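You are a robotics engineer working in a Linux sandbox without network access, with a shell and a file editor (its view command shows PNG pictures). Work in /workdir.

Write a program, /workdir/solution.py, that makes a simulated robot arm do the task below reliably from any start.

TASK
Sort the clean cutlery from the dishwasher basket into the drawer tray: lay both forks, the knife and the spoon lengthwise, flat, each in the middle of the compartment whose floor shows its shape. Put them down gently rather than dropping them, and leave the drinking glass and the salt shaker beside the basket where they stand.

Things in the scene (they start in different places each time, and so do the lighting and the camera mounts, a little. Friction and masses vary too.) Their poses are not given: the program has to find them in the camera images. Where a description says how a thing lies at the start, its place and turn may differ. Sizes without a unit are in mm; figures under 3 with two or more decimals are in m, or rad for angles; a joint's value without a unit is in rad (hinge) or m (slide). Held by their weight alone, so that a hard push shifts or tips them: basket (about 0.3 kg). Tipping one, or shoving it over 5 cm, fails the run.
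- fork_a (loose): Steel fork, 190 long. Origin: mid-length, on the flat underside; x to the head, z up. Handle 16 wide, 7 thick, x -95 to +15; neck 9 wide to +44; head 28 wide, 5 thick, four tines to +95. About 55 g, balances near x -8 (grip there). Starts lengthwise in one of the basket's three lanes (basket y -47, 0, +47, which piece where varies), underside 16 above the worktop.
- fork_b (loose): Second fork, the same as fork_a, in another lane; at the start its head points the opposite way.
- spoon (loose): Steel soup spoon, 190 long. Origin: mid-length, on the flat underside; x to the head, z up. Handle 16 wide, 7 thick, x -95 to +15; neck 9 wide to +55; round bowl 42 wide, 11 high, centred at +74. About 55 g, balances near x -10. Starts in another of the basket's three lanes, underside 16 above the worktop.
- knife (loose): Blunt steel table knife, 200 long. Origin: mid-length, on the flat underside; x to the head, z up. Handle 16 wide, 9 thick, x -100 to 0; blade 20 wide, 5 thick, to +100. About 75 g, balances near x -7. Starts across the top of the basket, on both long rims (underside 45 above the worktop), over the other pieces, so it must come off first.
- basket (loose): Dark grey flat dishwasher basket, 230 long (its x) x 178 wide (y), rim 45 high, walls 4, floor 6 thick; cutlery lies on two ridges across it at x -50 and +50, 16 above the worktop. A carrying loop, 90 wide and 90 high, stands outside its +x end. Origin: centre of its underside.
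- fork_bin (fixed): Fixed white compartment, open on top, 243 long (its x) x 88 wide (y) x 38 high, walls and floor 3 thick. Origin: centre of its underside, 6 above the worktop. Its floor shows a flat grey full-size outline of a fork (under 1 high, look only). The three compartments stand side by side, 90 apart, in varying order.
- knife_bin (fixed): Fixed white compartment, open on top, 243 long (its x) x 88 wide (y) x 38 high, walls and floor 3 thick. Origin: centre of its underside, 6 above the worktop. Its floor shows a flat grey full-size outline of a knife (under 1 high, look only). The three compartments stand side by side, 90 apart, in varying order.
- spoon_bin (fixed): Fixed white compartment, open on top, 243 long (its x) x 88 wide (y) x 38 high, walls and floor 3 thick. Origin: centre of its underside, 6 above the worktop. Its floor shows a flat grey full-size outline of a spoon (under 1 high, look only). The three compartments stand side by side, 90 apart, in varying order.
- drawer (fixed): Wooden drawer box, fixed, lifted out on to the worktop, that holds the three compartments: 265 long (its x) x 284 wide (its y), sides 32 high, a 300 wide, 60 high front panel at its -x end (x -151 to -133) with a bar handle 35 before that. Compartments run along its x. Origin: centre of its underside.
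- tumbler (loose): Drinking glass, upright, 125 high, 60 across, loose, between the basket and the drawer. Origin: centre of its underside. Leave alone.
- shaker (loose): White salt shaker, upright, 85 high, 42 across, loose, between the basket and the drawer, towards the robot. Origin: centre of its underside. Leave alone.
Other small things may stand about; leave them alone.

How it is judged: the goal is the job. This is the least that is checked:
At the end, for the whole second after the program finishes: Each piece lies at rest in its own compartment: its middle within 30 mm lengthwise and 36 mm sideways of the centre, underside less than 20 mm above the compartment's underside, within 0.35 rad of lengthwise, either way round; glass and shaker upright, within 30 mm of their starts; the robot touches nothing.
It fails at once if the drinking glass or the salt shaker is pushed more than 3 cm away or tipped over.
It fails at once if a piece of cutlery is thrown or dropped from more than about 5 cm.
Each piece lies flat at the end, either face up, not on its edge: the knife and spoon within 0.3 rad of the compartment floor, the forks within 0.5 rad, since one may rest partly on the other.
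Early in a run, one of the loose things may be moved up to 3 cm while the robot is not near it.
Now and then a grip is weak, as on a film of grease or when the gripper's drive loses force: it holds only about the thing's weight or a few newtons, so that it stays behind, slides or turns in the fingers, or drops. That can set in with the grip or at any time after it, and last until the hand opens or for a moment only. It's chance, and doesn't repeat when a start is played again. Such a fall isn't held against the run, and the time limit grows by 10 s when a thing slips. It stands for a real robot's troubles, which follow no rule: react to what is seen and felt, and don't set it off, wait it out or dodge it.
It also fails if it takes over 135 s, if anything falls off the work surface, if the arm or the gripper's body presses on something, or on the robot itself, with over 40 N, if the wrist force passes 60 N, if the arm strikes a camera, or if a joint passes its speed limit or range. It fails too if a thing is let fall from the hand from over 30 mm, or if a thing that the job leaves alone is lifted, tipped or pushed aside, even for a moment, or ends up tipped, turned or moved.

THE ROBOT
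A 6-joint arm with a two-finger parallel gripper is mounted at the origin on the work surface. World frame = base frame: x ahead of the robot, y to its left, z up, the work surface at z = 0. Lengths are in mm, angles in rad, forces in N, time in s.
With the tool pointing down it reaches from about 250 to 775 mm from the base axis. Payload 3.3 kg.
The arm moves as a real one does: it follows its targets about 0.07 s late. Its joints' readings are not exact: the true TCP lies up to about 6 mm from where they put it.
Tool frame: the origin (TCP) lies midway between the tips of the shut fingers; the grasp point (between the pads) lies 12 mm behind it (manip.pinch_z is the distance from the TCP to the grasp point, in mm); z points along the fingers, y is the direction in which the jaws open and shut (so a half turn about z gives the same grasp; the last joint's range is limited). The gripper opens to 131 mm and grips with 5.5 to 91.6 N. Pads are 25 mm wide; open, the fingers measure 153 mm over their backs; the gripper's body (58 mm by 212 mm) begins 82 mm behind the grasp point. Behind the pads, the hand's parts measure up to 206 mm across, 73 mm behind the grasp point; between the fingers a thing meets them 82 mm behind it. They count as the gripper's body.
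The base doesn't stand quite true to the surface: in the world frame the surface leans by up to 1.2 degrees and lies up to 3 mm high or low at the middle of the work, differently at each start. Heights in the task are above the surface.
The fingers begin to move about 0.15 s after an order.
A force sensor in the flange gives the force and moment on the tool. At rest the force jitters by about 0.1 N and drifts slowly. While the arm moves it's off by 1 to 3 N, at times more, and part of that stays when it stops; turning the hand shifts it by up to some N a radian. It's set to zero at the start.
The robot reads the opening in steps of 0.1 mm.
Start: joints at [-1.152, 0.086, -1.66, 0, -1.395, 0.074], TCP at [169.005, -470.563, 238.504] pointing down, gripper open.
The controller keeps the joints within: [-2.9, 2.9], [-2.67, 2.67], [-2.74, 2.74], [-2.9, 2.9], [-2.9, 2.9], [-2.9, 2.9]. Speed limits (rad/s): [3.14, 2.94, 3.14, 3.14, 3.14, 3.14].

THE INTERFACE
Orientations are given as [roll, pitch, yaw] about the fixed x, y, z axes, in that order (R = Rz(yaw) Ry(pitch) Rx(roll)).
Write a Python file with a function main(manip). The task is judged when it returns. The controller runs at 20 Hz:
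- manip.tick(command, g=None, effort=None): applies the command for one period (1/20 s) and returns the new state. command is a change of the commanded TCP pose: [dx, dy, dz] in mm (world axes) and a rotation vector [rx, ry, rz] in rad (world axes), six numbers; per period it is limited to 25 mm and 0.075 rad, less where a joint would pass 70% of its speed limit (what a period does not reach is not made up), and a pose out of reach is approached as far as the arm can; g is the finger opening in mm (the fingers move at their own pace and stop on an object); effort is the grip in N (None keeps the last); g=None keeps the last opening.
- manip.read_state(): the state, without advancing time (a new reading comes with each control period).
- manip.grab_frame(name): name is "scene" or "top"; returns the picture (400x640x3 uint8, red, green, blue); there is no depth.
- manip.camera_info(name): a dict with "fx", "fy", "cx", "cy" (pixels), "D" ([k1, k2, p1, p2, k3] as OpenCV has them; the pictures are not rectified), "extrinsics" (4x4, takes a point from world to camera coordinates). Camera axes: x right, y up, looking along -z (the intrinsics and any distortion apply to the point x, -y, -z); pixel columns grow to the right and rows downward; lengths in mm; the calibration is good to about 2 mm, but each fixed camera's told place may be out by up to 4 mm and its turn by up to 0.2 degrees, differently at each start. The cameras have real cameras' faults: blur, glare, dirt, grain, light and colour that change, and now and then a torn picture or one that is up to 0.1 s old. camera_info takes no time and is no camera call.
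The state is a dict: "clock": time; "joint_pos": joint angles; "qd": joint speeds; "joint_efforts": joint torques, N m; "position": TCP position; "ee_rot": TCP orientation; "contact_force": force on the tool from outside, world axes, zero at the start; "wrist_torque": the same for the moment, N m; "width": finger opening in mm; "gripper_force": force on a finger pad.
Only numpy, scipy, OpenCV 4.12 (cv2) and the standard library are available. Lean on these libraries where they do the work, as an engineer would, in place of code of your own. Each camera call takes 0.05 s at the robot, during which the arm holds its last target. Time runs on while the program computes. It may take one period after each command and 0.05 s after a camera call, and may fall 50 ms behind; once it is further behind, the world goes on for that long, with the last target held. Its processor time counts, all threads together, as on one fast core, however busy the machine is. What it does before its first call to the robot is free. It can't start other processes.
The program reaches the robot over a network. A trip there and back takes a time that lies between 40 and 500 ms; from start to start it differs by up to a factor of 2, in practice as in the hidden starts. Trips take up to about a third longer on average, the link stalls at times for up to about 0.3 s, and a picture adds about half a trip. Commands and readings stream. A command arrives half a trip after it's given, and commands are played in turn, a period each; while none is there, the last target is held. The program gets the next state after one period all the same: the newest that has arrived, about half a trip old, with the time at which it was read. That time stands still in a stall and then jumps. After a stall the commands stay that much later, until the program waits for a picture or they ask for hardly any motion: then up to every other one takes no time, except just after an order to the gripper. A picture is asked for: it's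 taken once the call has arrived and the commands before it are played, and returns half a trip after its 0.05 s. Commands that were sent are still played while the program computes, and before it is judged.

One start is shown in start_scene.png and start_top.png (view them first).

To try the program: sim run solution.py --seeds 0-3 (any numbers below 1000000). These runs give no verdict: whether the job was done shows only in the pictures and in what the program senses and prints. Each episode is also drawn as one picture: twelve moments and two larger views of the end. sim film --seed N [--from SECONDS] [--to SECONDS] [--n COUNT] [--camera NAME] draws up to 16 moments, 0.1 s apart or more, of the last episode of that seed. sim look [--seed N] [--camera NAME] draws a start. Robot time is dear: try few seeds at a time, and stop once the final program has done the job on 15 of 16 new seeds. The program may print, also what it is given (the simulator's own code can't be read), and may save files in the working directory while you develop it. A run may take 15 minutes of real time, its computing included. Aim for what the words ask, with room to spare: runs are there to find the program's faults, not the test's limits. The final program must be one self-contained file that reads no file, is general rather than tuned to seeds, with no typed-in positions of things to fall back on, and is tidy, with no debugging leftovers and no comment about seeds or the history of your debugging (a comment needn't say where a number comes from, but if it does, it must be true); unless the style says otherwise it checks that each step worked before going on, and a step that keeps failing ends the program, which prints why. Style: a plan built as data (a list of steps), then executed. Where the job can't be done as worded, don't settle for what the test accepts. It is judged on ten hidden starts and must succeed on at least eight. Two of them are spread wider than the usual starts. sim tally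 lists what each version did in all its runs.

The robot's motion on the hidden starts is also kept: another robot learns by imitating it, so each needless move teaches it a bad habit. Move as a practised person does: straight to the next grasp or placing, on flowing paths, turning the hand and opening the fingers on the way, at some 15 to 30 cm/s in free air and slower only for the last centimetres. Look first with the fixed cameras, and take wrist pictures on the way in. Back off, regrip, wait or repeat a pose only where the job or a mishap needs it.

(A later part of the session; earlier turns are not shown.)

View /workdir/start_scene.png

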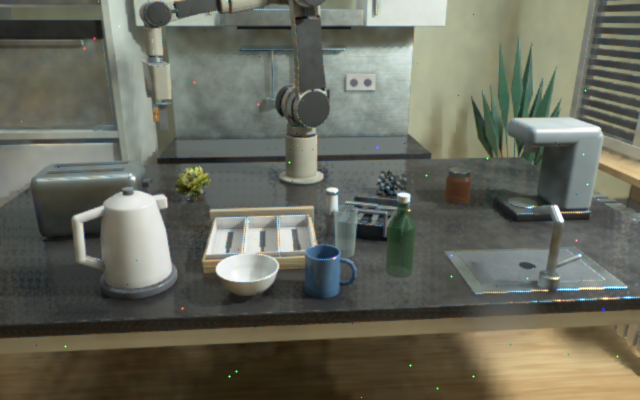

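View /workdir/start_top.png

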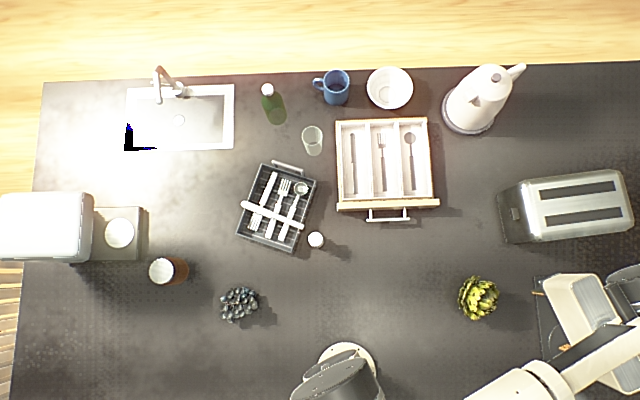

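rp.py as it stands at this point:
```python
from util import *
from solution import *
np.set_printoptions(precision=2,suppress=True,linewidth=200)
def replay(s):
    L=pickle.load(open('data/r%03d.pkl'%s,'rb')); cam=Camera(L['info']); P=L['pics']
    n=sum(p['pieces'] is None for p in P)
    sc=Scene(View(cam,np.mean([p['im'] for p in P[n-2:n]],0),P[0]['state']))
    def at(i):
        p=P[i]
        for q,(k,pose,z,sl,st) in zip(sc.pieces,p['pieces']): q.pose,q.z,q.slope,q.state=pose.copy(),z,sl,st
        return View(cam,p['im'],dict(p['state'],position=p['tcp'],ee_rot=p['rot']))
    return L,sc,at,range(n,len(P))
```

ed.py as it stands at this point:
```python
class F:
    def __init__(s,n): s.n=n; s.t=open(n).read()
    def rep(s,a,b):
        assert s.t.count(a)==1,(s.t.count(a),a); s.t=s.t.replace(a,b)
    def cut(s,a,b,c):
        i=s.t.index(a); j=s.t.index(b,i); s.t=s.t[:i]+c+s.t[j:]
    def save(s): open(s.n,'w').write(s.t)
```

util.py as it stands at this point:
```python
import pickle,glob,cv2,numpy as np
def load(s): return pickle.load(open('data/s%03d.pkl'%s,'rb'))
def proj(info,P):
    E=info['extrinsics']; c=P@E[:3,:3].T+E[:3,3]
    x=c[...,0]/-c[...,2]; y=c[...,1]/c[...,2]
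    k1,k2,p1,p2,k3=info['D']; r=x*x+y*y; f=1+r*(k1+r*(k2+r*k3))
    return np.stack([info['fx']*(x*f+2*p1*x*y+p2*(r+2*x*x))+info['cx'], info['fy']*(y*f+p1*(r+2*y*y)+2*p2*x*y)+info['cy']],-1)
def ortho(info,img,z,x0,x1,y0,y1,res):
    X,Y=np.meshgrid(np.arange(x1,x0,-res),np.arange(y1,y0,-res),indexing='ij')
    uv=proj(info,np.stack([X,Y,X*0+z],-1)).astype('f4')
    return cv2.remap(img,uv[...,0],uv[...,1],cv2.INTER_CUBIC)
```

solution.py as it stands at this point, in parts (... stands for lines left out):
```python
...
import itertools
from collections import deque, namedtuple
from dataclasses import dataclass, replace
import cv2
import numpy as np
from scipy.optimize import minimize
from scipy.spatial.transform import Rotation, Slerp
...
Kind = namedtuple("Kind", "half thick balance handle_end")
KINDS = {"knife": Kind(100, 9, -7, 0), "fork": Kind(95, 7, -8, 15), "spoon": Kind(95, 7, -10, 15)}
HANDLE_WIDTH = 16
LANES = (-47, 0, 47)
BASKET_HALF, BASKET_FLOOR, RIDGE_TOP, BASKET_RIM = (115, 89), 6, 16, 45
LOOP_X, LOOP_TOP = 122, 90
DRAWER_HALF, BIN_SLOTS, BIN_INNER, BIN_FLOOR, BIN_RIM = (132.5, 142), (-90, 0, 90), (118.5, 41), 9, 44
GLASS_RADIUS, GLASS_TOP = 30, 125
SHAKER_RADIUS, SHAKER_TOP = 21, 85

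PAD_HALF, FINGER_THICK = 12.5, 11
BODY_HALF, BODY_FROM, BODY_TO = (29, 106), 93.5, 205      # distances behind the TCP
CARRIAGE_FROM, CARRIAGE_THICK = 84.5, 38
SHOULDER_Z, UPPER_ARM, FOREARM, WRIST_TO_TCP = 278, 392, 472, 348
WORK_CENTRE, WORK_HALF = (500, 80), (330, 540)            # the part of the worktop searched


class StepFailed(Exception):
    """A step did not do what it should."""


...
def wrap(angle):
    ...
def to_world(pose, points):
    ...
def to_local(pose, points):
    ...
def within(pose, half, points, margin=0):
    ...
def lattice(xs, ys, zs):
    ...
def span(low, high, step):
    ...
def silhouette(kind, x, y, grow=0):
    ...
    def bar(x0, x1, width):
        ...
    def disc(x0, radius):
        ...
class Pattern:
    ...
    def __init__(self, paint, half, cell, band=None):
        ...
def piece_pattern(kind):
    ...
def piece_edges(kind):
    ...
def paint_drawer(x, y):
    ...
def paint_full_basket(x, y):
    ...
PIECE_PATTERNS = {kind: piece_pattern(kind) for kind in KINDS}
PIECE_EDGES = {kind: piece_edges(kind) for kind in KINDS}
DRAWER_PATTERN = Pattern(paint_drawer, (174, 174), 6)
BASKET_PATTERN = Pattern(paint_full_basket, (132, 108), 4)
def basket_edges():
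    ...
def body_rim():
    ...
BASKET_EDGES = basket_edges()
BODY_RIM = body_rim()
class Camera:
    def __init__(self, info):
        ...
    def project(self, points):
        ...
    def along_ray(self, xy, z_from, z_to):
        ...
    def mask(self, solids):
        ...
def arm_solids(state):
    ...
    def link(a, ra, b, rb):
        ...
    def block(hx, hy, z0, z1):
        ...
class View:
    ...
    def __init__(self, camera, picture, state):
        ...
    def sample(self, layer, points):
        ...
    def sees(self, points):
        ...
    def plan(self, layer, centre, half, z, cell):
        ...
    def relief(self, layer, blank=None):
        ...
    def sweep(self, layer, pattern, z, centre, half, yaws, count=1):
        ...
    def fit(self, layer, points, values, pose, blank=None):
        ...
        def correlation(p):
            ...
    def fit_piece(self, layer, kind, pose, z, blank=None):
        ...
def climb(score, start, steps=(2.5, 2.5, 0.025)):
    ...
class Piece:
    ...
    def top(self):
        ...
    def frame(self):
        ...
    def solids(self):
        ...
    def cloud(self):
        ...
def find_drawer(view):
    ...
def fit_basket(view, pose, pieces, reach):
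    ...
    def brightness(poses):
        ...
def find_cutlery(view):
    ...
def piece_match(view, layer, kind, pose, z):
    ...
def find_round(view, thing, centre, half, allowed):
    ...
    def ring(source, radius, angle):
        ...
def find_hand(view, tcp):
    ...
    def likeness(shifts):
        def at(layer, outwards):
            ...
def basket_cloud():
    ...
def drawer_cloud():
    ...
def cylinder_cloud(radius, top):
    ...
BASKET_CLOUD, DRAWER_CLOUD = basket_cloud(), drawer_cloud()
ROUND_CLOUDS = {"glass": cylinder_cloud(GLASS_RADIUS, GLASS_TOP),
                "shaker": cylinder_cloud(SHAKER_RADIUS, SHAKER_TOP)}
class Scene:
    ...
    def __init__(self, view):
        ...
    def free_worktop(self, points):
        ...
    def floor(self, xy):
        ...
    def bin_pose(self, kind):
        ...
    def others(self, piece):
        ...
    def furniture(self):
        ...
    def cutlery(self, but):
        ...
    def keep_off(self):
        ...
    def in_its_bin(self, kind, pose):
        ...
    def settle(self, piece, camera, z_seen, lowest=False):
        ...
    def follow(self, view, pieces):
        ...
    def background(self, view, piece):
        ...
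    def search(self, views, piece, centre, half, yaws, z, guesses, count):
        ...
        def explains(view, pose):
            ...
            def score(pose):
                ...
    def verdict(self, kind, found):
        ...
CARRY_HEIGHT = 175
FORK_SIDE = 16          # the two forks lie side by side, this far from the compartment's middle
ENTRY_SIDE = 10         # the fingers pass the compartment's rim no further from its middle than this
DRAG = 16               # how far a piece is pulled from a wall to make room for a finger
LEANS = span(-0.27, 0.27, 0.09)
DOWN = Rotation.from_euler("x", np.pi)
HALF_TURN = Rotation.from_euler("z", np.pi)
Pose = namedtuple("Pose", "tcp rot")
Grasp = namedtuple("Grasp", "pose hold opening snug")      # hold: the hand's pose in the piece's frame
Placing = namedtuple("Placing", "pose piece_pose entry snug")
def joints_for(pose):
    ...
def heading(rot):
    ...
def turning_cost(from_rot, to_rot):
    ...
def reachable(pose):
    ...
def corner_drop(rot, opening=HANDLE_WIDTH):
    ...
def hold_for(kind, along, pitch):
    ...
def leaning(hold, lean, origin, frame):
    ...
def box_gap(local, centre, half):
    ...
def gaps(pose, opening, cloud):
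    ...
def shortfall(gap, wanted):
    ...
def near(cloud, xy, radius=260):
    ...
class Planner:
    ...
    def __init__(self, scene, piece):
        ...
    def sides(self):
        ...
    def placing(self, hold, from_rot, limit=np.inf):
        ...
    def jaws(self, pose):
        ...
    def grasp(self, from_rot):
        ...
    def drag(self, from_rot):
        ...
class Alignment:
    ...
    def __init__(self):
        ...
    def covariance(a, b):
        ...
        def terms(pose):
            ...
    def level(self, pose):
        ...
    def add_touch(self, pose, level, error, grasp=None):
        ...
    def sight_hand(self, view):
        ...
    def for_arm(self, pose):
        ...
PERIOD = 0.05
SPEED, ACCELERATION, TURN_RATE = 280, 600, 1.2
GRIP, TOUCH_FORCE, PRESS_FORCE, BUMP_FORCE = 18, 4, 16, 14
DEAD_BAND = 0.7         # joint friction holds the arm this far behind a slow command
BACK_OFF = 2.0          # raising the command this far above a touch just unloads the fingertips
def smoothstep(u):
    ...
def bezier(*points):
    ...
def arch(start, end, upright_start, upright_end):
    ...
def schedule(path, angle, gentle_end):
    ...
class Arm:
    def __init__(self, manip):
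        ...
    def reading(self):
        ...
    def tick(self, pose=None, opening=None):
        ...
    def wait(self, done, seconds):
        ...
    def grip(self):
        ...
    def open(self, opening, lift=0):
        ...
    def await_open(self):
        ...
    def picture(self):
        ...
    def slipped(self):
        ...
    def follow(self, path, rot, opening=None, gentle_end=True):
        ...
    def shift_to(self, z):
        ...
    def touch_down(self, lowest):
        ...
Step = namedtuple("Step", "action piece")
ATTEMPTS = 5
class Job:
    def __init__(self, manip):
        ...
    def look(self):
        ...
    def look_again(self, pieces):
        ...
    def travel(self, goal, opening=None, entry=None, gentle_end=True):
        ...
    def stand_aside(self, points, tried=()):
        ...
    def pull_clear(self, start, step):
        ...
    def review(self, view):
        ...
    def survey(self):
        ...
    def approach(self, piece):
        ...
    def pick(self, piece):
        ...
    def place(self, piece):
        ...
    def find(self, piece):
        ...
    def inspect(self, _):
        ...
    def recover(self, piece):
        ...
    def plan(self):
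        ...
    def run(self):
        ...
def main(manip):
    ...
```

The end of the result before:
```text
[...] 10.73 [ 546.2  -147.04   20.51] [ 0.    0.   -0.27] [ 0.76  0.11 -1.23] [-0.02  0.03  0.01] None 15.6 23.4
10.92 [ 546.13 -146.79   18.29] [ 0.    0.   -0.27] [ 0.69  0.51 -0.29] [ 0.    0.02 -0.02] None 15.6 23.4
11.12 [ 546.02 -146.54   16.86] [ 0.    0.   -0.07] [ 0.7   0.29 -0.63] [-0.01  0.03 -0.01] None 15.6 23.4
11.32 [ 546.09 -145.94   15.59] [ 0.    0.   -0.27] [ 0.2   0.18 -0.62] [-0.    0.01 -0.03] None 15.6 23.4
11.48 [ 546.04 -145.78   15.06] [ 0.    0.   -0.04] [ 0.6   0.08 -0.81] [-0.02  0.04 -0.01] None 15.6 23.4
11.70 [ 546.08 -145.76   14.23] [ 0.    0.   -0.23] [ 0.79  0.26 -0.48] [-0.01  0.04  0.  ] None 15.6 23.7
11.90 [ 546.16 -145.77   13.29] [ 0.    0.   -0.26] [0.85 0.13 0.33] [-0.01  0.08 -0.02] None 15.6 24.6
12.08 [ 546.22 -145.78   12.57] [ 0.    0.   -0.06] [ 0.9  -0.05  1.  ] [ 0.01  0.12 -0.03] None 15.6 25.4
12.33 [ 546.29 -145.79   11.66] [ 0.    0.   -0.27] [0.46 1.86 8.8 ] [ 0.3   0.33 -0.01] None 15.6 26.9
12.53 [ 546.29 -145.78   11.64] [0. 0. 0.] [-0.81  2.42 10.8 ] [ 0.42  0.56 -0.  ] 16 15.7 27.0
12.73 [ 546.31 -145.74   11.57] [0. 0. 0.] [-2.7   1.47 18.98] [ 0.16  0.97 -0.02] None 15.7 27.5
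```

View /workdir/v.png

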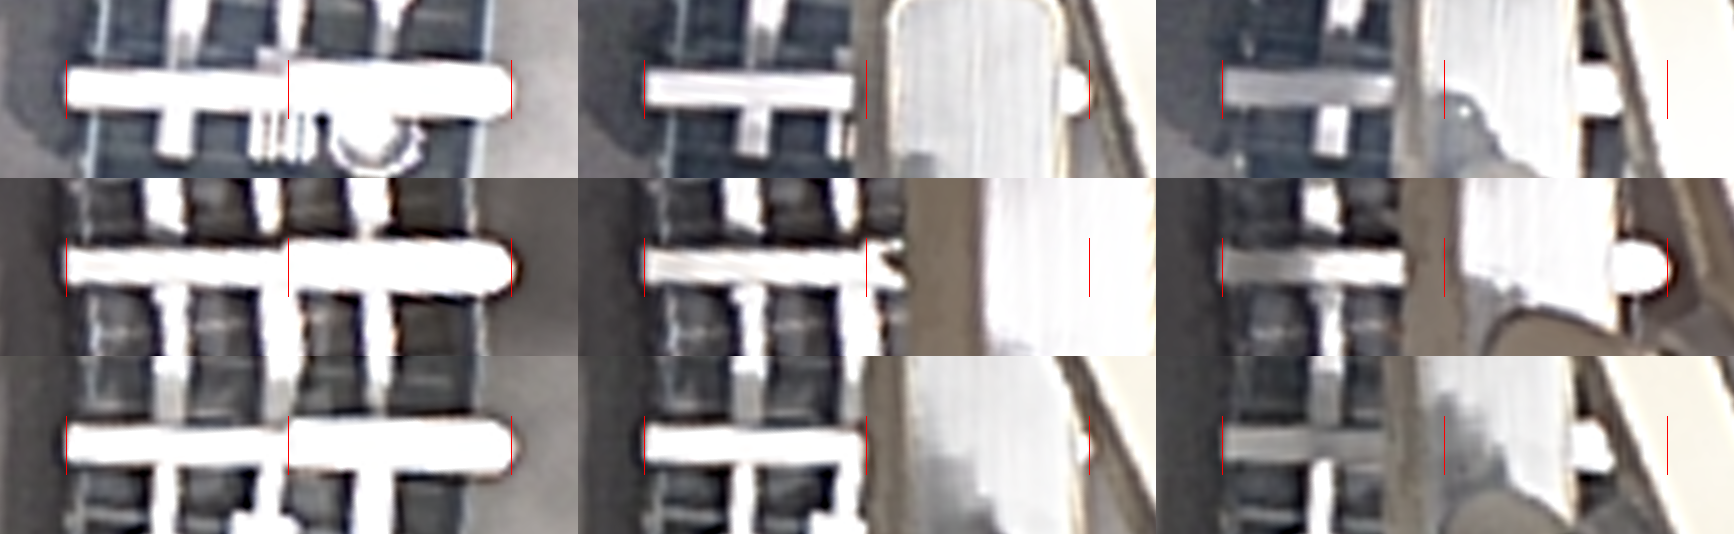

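```bash
cd /workdir; cat > t14.py <<'E'
import sys
from rp import *
ims=[]
for s in map(int,sys.argv[1:]):
    L,sc,at,I=replay(s); p=sc.pieces[0]; o=[]
    b0=fit_basket(sc.first_view,sc.basket,sc.pieces,0)[0]
    for i in I:
        v=at(i)
        if v.sees(to_world(sc.basket,BASKET_EDGES[0])).mean()>.8: o.append((i,(fit_basket(v,sc.basket,[q for q in sc.pieces if q.state=='waiting'],0)[0]-b0)*[1,1,100]))
    print(s,o)
    for i in (I[-2],I[-1]):
        v=at(i); d=v.grey-sc.first_view.grey; d[v.hidden>0]=0; ims.append(cv2.resize((128+3*d)[60:320,100:480],None,fx=1.25,fy=1.25))
cv2.imwrite('v.png',np.vstack([np.hstack(ims[i:i+4]) for i in range(0,len(ims),4)]).clip(0,255).astype('u1'))
E
python3 t14.py 4 5 6 7
```

View /workdir/v.png

```text
4 [(4, array([0.03, 0.46, 0.59])), (6, array([ 0.1 ,  0.  , -0.01])), (8, array([ 0.05, -0.  ,  0.08])), (10, array([0., 0., 0.]))]
5 [(4, array([0., 0., 0.])), (6, array([-0.53,  0.34, -0.52])), (8, array([-1.04,  0.45, -0.16])), (10, array([-0.66,  0.19, -0.4 ]))]
6 [(4, array([ 0.26,  0.03, -0.14])), (5, array([ 0.7 , -0.62, -0.57])), (6, array([0.01, 0.04, 0.17])), (8, array([ 0.93, -1.5 , -0.71]))]
7 [(4, array([-0.02,  0.04,  0.13])), (6, array([-0.16,  0.02,  0.07])), (8, array([-0.01, -0.06,  0.02])), (10, array([-0.22,  0.17,  0.15]))]
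```

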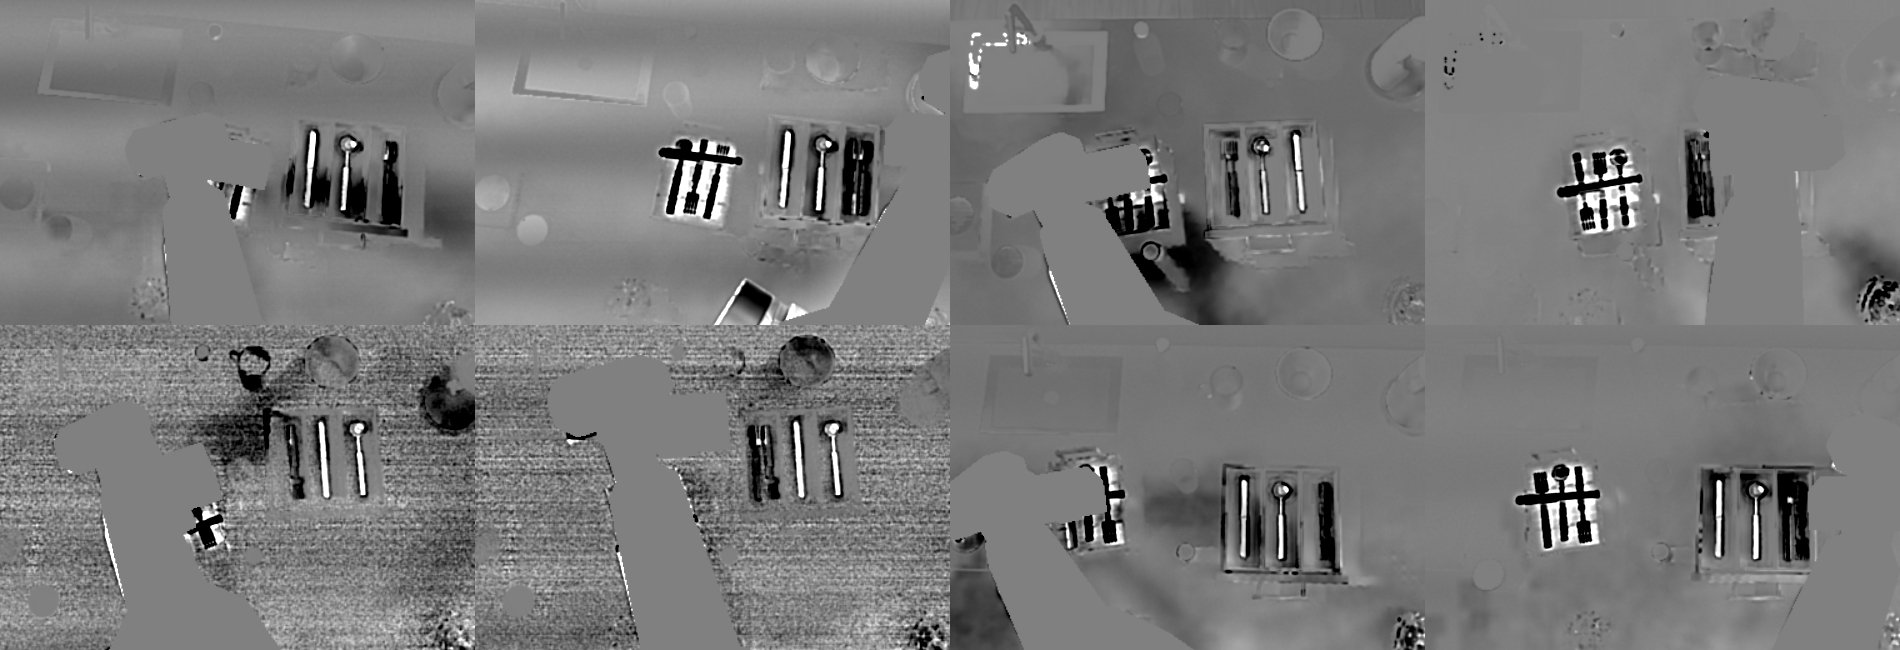

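```bash
cd /workdir; mkdir -p looks; for s in $(seq 100 159); do p=$(sim look --seed $s --camera top | sed 's/picture: //'); mv $p looks/$s.png; done
python3 - <<'E'
from ed import F
f=F('part1.py'); f.rep("(500, 80), (330, 540) ","(500, 80), (360, 580) "); f.save()
E
cat part1.py part2.py > solution.py
cat > t15.py <<'E'
import time,sys
from util import *
from solution import *
import solution as S
np.set_printoptions(precision=2,suppress=True,linewidth=200)
st=load(0)['state']; ims=[]
infos=[load(s)['top_info'] for s in range(26)]; nom=dict(infos[0],extrinsics=np.mean([i['extrinsics'] for i in infos],0))
items=[(s,infos[s],np.mean(load(s)['top'][:2],0)) for s in range(26)]+[(s,nom,cv2.imread('looks/%d.png'%s)[...,::-1].astype(float)) for s in range(100,160)]
for s,info,im in items:
    cam=Camera(info); v=View(cam,im,st)
    try: sc=Scene(v)
    except StepFailed as e: print(s,'FAIL',e); continue
    b,dr=sc.basket,sc.drawer; mid=(b[:2]+dr[:2])/2; ac=abs(b[1]-dr[1])/2; g=sc.rounds['glass']; sh=sc.rounds['shaker']
    _,g1=find_round(v,'glass',g,(6,6),sc.free_worktop); g2,s2=find_round(v,'glass',mid+[30,0],(290,ac+110),lambda P:sc.free_worktop(P)&(np.linalg.norm(P[...,:2]-g,axis=-1)>30))
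    _,h1=find_round(v,'shaker',sh,(6,6),sc.free_worktop); h2,t2=find_round(v,'shaker',mid-[90,0],(230,ac+40),lambda P:sc.free_worktop(P)&(np.linalg.norm(P[...,:2]-sh,axis=-1)>30))
    gr,pl=v.plan((im[...,1]-np.maximum(im[...,0],im[...,2])).astype('f4'),(800,200),(200,250),60,3); m=cv2.blur(gr,(9,9)); bt=pl[np.unravel_index(m.argmax(),m.shape)][:2]
    loc=[np.r_[to_local(b,p.pose[:2]).round(),round(wrap(p.pose[2]-b[2]),1)] for p in sc.pieces]
    odd=abs(loc[0][2]-1.57)>.25 or abs(loc[1][2])>.15 or abs(abs(loc[2][2]-loc[3][2])-3.1)>.25 or max(abs(l[0]) for l in loc[1:])>14 or abs(b[2])>1
    print(s,'ODD'*int(odd),b,dr,'glass %.2f/%.2f'%(g1,s2),g2.round() if s2>.35 else '','shaker %.2f/%.2f'%(h1,t2),'bottle %.0f'%np.hypot(*(bt-b[:2])), 'gy %.0f'%(g[1]-b[1]),'shy %.0f'%(sh[1]-b[1]))
    if s>=100:
        o=im.astype('u1').copy()
        def poly(P,c): cv2.polylines(o,[(cam.project(np.array(P,float))*8).astype('i4')],True,c,1,cv2.LINE_AA,3)
        col=dict(knife=(255,0,0),fork=(0,200,0),spoon=(0,100,255)); a=np.linspace(0,6.28,24)
        for p in sc.pieces: poly(to_world(p.pose,[[-95,0,p.top],[20,0,p.top]]),col[p.kind])
        for kk,y in sc.slots.items(): poly(to_world(dr,[[-95,y,9],[-20,y,9]]),col[kk])
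        poly(np.c_[g[0]+36*np.cos(a),g[1]+36*np.sin(a),a*0+125],(255,0,255)); poly(np.c_[sh[0]+26*np.cos(a),sh[1]+26*np.sin(a),a*0+85],(255,0,0))
        ims.append(cv2.resize(o[100:290,150:460],None,fx=1.25,fy=1.25))
ims+=[ims[0]*0]*(60-len(ims))
for k in range(2): cv2.imwrite('v%d.png'%k,np.vstack([np.hstack(ims[30*k+5*i:30*k+5*i+5]) for i in range(6)])[...,::-1])
E
OMP_NUM_THREADS=1 python3 t15.py
```

View /workdir/v0.png

View /workdir/v1.png

```text
0  [483.89 379.85  -0.11] [446.91 -92.57   0.03] glass 0.68/0.19  shaker 0.91/0.25 bottle 434 gy -238 shy -256
1  [473.15 345.16   0.52] [ 650.09 -117.48    0.06] glass 0.91/0.30  shaker 0.94/0.39 bottle 401 gy -225 shy -221
2  [436.48 260.68  -0.13] [ 594.82 -109.54   -0.04] glass 0.70/0.24  shaker 0.97/0.31 bottle 400 gy -167 shy -153
3  [513.85 284.9   -0.07] [ 611.49 -106.18    0.1 ] glass 0.80/0.16  shaker 0.98/0.30 bottle 314 gy -174 shy -214
4  [505.81 181.7   -0.08] [ 552.3 -126.1    0. ] glass 0.77/0.21  shaker 0.99/0.21 bottle 329 gy 60 shy -152
5  [490.59 272.58   0.15] [516.33 -60.06   0.05] glass 0.93/0.22  shaker 0.95/0.25 bottle 353 gy -114 shy -70
6  [475.15 259.45   0.36] [634.73 -89.87   0.07] glass 0.61/0.23  shaker 0.97/0.51 bottle 372 gy -151 shy -185
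7  [501.66 393.68   0.17] [477.1  -80.78   0.01] glass 0.82/0.17  shaker 0.97/0.38 bottle 399 gy -245 shy -255
8  [479.34 399.89   0.36] [ 577.58 -136.81   -0.11] glass 0.75/0.21  shaker 0.98/0.41 bottle 388 gy -318 shy -302
9  [542.99 167.75  -0.34] [ 598.2  -141.15    0.09] glass 0.92/0.25  shaker 0.95/0.28 bottle 309 gy -114 shy -62
10  [583.88 192.97  -0.42] [ 495.07 -117.6    -0.04] glass 0.67/0.18  shaker 0.97/0.40 bottle 243 gy -203 shy -107
11  [585.43 209.64  -0.69] [ 443.76 -185.4     0.03] glass 0.67/0.19  shaker 0.70/0.23 bottle 279 gy -150 shy -76
12  [476.3  407.5    0.29] [ 492.61 -129.8    -0.11] glass 0.88/0.70 [266. 391.] shaker 0.97/0.40 bottle 416 gy -339 shy -269
13  [523.35 193.89  -0.36] [ 604.17 -167.11    0.12] glass 0.73/0.22  shaker 0.97/0.28 bottle 351 gy -140 shy -116
14  [494.23 248.67   0.04] [540.37 -47.95  -0.1 ] glass 0.86/0.20  shaker 0.97/0.27 bottle 354 gy -92 shy -174
15  [508.   214.05  -0.14] [ 577.89 -121.89    0.07] glass 0.86/0.22  shaker 0.97/0.27 bottle 395 gy -80 shy -148
16  [448.16 194.27   0.07] [511.16 -98.7   -0.08] glass 0.86/0.20  shaker 0.98/0.28 bottle 343 gy -82 shy -158
17  [592.38 275.31  -0.3 ] [ 481.13 -136.42    0.1 ] glass 0.69/0.22  shaker 0.98/0.44 bottle 256 gy -174 shy -204
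18  [454.71 236.37  -0.07] [613.21 -93.04   0.1 ] glass 0.93/0.17  shaker 0.94/0.24 bottle 369 gy -53 shy -171
19  [446.88 350.84   0.3 ] [470.01  -7.26   0.08] glass 0.68/0.24  shaker 0.97/0.25 bottle 338 gy -273 shy -151
20  [444.09 271.36  -0.2 ] [ 576.55 -161.23    0.05] glass 0.78/0.17  shaker 0.98/0.31 bottle 412 gy -146 shy -172
21  [537.85 324.57   0.08] [ 554.63 -192.61   -0.05] glass 0.86/0.23  shaker 0.97/0.45 bottle 348 gy -193 shy -175
22  [607.41 213.29  -0.07] [ 521.72 -214.27   -0.02] glass 0.58/0.20  shaker 0.89/0.46 bottle 283 gy -164 shy -90
23  [466.73 340.19  -0.06] [500.4  -24.06   0.11] glass 0.59/0.16  shaker 0.97/0.31 bottle 389 gy -358 shy -178
24  [475.34 352.29  -0.15] [ 607.91 -103.35   -0.1 ] glass 0.82/0.20  shaker 0.98/0.50 bottle 347 gy -224 shy -276
25  [454.76 333.98   0.27] [ 636.71 -139.53    0.01] glass 0.85/0.17  shaker 0.98/0.49 bottle 432 gy -205 shy -205
100  [507.53 279.12  -0.01] [594.81 -80.59   0.12] glass 0.64/0.19  shaker 0.96/0.43 bottle 368 gy -158 shy -158
101  [599.97 258.38   0.37] [ 561.26 -120.86    0.09] glass 0.78/0.27  shaker 0.97/0.36 bottle 265 gy -168 shy -140
102  [461.07 376.24  -0.23] [454.72 -66.54   0.06] glass 0.71/0.19  shaker 0.97/0.26 bottle 399 gy -241 shy -235
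103  [481.03 363.48   0.49] [535.35 -26.6    0.  ] glass 0.88/0.16  shaker 0.95/0.24 bottle 333 gy -183 shy -159
104  [517.34 253.66  -0.32] [ 609.2  -100.83    0.12] glass 0.80/0.21  shaker 0.98/0.27 bottle 332 gy -159 shy -141
105  [438.05 245.82  -0.19] [ 454.11 -180.78   -0.03] glass 0.82/0.16  shaker 0.94/0.34 bottle 413 gy -187 shy -171
106  [573.33 191.    -0.16] [ 470.62 -193.04   -0.06] glass 0.81/0.17  shaker 0.97/0.21 bottle 232 gy -126 shy -74
107  [616.7  240.51  -0.25] [ 529.28 -228.9     0.07] glass 0.60/0.19  shaker 0.92/0.43 bottle 222 gy -147 shy -97
108  [526.45 362.48   0.37] [ 551.37 -118.35    0.05] glass 0.88/0.19  shaker 0.97/0.31 bottle 293 gy -262 shy -276
109  [493.05 377.65   0.28] [ 450.31 -204.82    0.08] glass 0.87/0.17  shaker 0.95/0.25 bottle 425 gy -297 shy -233
110  [528.62 310.96  -0.03] [ 480.05 -212.26   -0.01] glass 0.81/0.17  shaker 0.95/0.25 bottle 298 gy -192 shy -254
111  [547.02 192.75   0.13] [ 444.91 -218.45    0.13] glass 0.58/0.22  shaker 0.97/0.46 bottle 276 gy -184 shy -102
112  [423.68 387.62  -0.01] [ 446.63 -149.24   -0.11] glass 0.63/0.25  shaker 0.96/0.31 bottle 419 gy -272 shy -294
113  [489.88 224.71  -0.31] [ 653.03 -132.88   -0.05] glass 0.77/0.29  shaker 0.98/0.29 bottle 314 gy -93 shy -159
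114  [612.23 234.65   0.27] [ 525.15 -164.02   -0.06] glass 0.77/0.19  shaker 0.98/0.32 bottle 273 gy -203 shy -147
115  [551.54 296.61   0.51] [526.8  -24.19   0.12] glass 0.70/0.24  shaker 0.96/0.24 bottle 363 gy -128 shy -46
116  [410.61 433.05   0.56] [460.65 -25.4   -0.07] glass 0.50/0.29  shaker 0.75/0.30 bottle 272 gy 109 shy -243
117  [452.63 347.57   0.41] [442.54 -43.89  -0.08] glass 0.84/0.25  shaker 0.95/0.30 bottle 354 gy -190 shy -126
118  [572.57 268.77   0.2 ] [651.81 -97.88   0.07] glass 0.74/0.16  shaker 0.90/0.37 bottle 294 gy -145 shy -153
119  [482.75 365.07   0.4 ] [553.58 -99.88   0.14] glass 0.80/0.16  shaker 0.91/0.44 bottle 364 gy -236 shy -280
120  [472.27 256.72   0.1 ] [577.38 -58.92   0.12] glass 0.81/0.24  shaker 0.98/0.20 bottle 319 gy -4 shy -150
121  [553.49 265.55   0.19] [ 426.42 -150.83    0.03] glass 0.66/0.20  shaker 0.98/0.48 bottle 325 gy -180 shy -182
122  [473.49 297.59   0.37] [ 602.68 -105.13    0.12] glass 0.72/0.21  shaker 0.97/0.37 bottle 382 gy -159 shy -217
123  [558.81 242.93  -0.11] [ 459.18 -123.19   -0.11] glass 0.83/0.22  shaker 0.98/0.25 bottle 232 gy -157 shy -165
124  [509.77 286.77  -0.09] [ 456.62 -166.67   -0.03] glass 0.82/0.16  shaker 0.98/0.29 bottle 293 gy -225 shy -201
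125  [466.21 206.94  -0.08] [620.09 -85.91   0.02] glass 0.79/0.16  shaker 0.97/0.25 bottle 388 gy -50 shy -160
126  [500.4 231.   -0. ] [ 494.8  -211.98   -0.02] glass 0.66/0.14  shaker 0.89/0.39 bottle 330 gy -145 shy -139
127  [430.72 244.16   0.51] [ 486.26 -124.58    0.11] glass 0.70/0.26  shaker 0.96/0.21 bottle 304 gy -106 shy -150
128  [465.78 401.67   0.6 ] [ 558.55 -187.11   -0.04] glass 0.68/0.28  shaker 0.97/0.41 bottle 366 gy -288 shy -252
129  [405.15 331.24   0.26] [581.35 -37.16   0.11] glass 0.63/0.22  shaker 0.86/0.44 bottle 430 gy -136 shy -156
130  [451.85 256.66   0.24] [427.63 -53.81  -0.03] glass 0.44/0.20  shaker 0.97/0.21 bottle 373 gy -263 shy -71
131  [450.14 199.54  -0.32] [ 611.81 -195.94    0.08] glass 0.81/0.23  shaker 0.99/0.25 bottle 383 gy -112 shy -154
132  [499.13 287.65  -0.05] [573.77 -38.41   0.04] glass 0.79/0.22  shaker 0.98/0.31 bottle 326 gy -105 shy -195
133  [495.47 274.48  -0.24] [ 428.12 -142.45   -0.06] glass 0.48/0.23  shaker 0.94/0.54 bottle 396 gy -220 shy -148
134  [521.07 375.26   0.32] [577.75 -86.51  -0.02] glass 0.78/0.29  shaker 0.98/0.46 bottle 300 gy -253 shy -225
135  [424.47 153.52   0.44] [ 633.82 -112.67    0.09] glass 0.93/0.17  shaker 0.98/0.23 bottle 379 gy 75 shy -187
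136  [532.11 389.06   0.3 ] [ 587.26 -201.79   -0.05] glass 0.86/0.20  shaker 0.98/0.51 bottle 357 gy -239 shy -311
137  [470.26 293.45   0.21] [631.42 -97.82  -0.04] glass 0.89/0.18  shaker 0.96/0.34 bottle 391 gy -172 shy -182
138  [526.75 354.46   0.26] [ 483.94 -173.11   -0.08] glass 0.51/0.23  shaker 0.94/0.59 bottle 276 gy -196 shy -202
139  [581.98 269.2   -0.4 ] [ 612.02 -153.12    0.08] glass 0.51/0.21  shaker 0.97/0.56 bottle 245 gy -203 shy -143
140 ODD [488.9  436.47   0.27] [512.27  20.86   0.08] glass 0.87/0.15  shaker 0.97/0.33 bottle 371 gy -182 shy -222
141  [480.67 316.66   0.28] [572.02 -97.4    0.1 ] glass 0.83/0.23  shaker 0.96/0.41 bottle 405 gy -205 shy -225
142  [448.64 360.97   0.47] [ 556.43 -108.41    0.12] glass 0.80/0.22  shaker 0.97/0.27 bottle 379 gy -253 shy -265
143  [514.69 294.44   0.08] [ 512.95 -159.76    0.04] glass 0.71/0.25  shaker 0.98/0.38 bottle 245 gy -235 shy -213
144  [475.37 228.12  -0.15] [ 617.93 -151.99    0.07] glass 0.80/0.28  shaker 0.97/0.26 bottle 385 gy -166 shy -162
145  [557.1  168.35  -0.26] [ 477.6  -128.56    0.06] glass 0.80/0.15  shaker 0.98/0.25 bottle 251 gy 72 shy -78
146  [503.56 177.48  -0.25] [ 542.89 -144.53    0.2 ] glass 0.86/0.20  shaker 0.98/0.32 bottle 313 gy -139 shy -87
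147  [576.9  217.29  -0.18] [ 512.3  -229.54   -0.03] glass 0.73/0.15  shaker 0.98/0.26 bottle 263 gy -169 shy -105
148  [499.59 188.46   0.06] [ 509.51 -197.14    0.03] glass 0.77/0.19  shaker 0.98/0.27 bottle 265 gy -165 shy -135
149  [532.05 165.58   0.22] [ 544.9  -227.61   -0.08] glass 0.83/0.21  shaker 0.98/0.24 bottle 279 gy -155 shy -57
150  [501.41 379.72  -0.26] [629.91 -26.82  -0.08] glass 0.79/0.20  shaker 0.95/0.39 bottle 337 gy -199 shy -233
151  [455.75 193.02  -0.01] [ 450.28 -226.99   -0.08] glass 0.57/0.24  shaker 0.95/0.27 bottle 392 gy -68 shy -142
152  [583.38 261.06  -0.4 ] [637.36 -71.51   0.1 ] glass 0.93/0.20  shaker 0.89/0.31 bottle 308 gy -134 shy -226
153  [536.28 340.77   0.48] [601.05 -51.65   0.07] glass 0.80/0.22  shaker 0.97/0.35 bottle 315 gy -192 shy -196
154  [399.85 382.3   -0.14] [504.6  -34.78   0.1 ] glass 0.73/0.19  shaker 0.90/0.42 bottle 432 gy -133 shy -223
155 ODD [483.04 393.07   0.06] [ 430.4 -125.3   -0. ] glass 0.87/0.21  shaker 0.97/0.27 bottle 373 gy -257 shy -245
156  [467.51 334.92  -0.  ] [ 577.55 -119.2     0.13] glass 0.70/0.27  shaker 0.91/0.47 bottle 350 gy -233 shy -237
157  [444.7  321.39   0.15] [519.48 -20.59  -0.1 ] glass 0.63/0.18  shaker 0.89/0.57 bottle 415 gy -87 shy -209
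158  [475.88 256.74   0.34] [ 494.27 -200.59   -0.02] glass 0.75/0.16  shaker 0.97/0.19 bottle 325 gy -183 shy -175
159  [453.26 299.54   0.21] [ 646.55 -122.      0.1 ] glass 0.53/0.20  shaker 0.95/0.45 bottle 335 gy -171 shy -211
```

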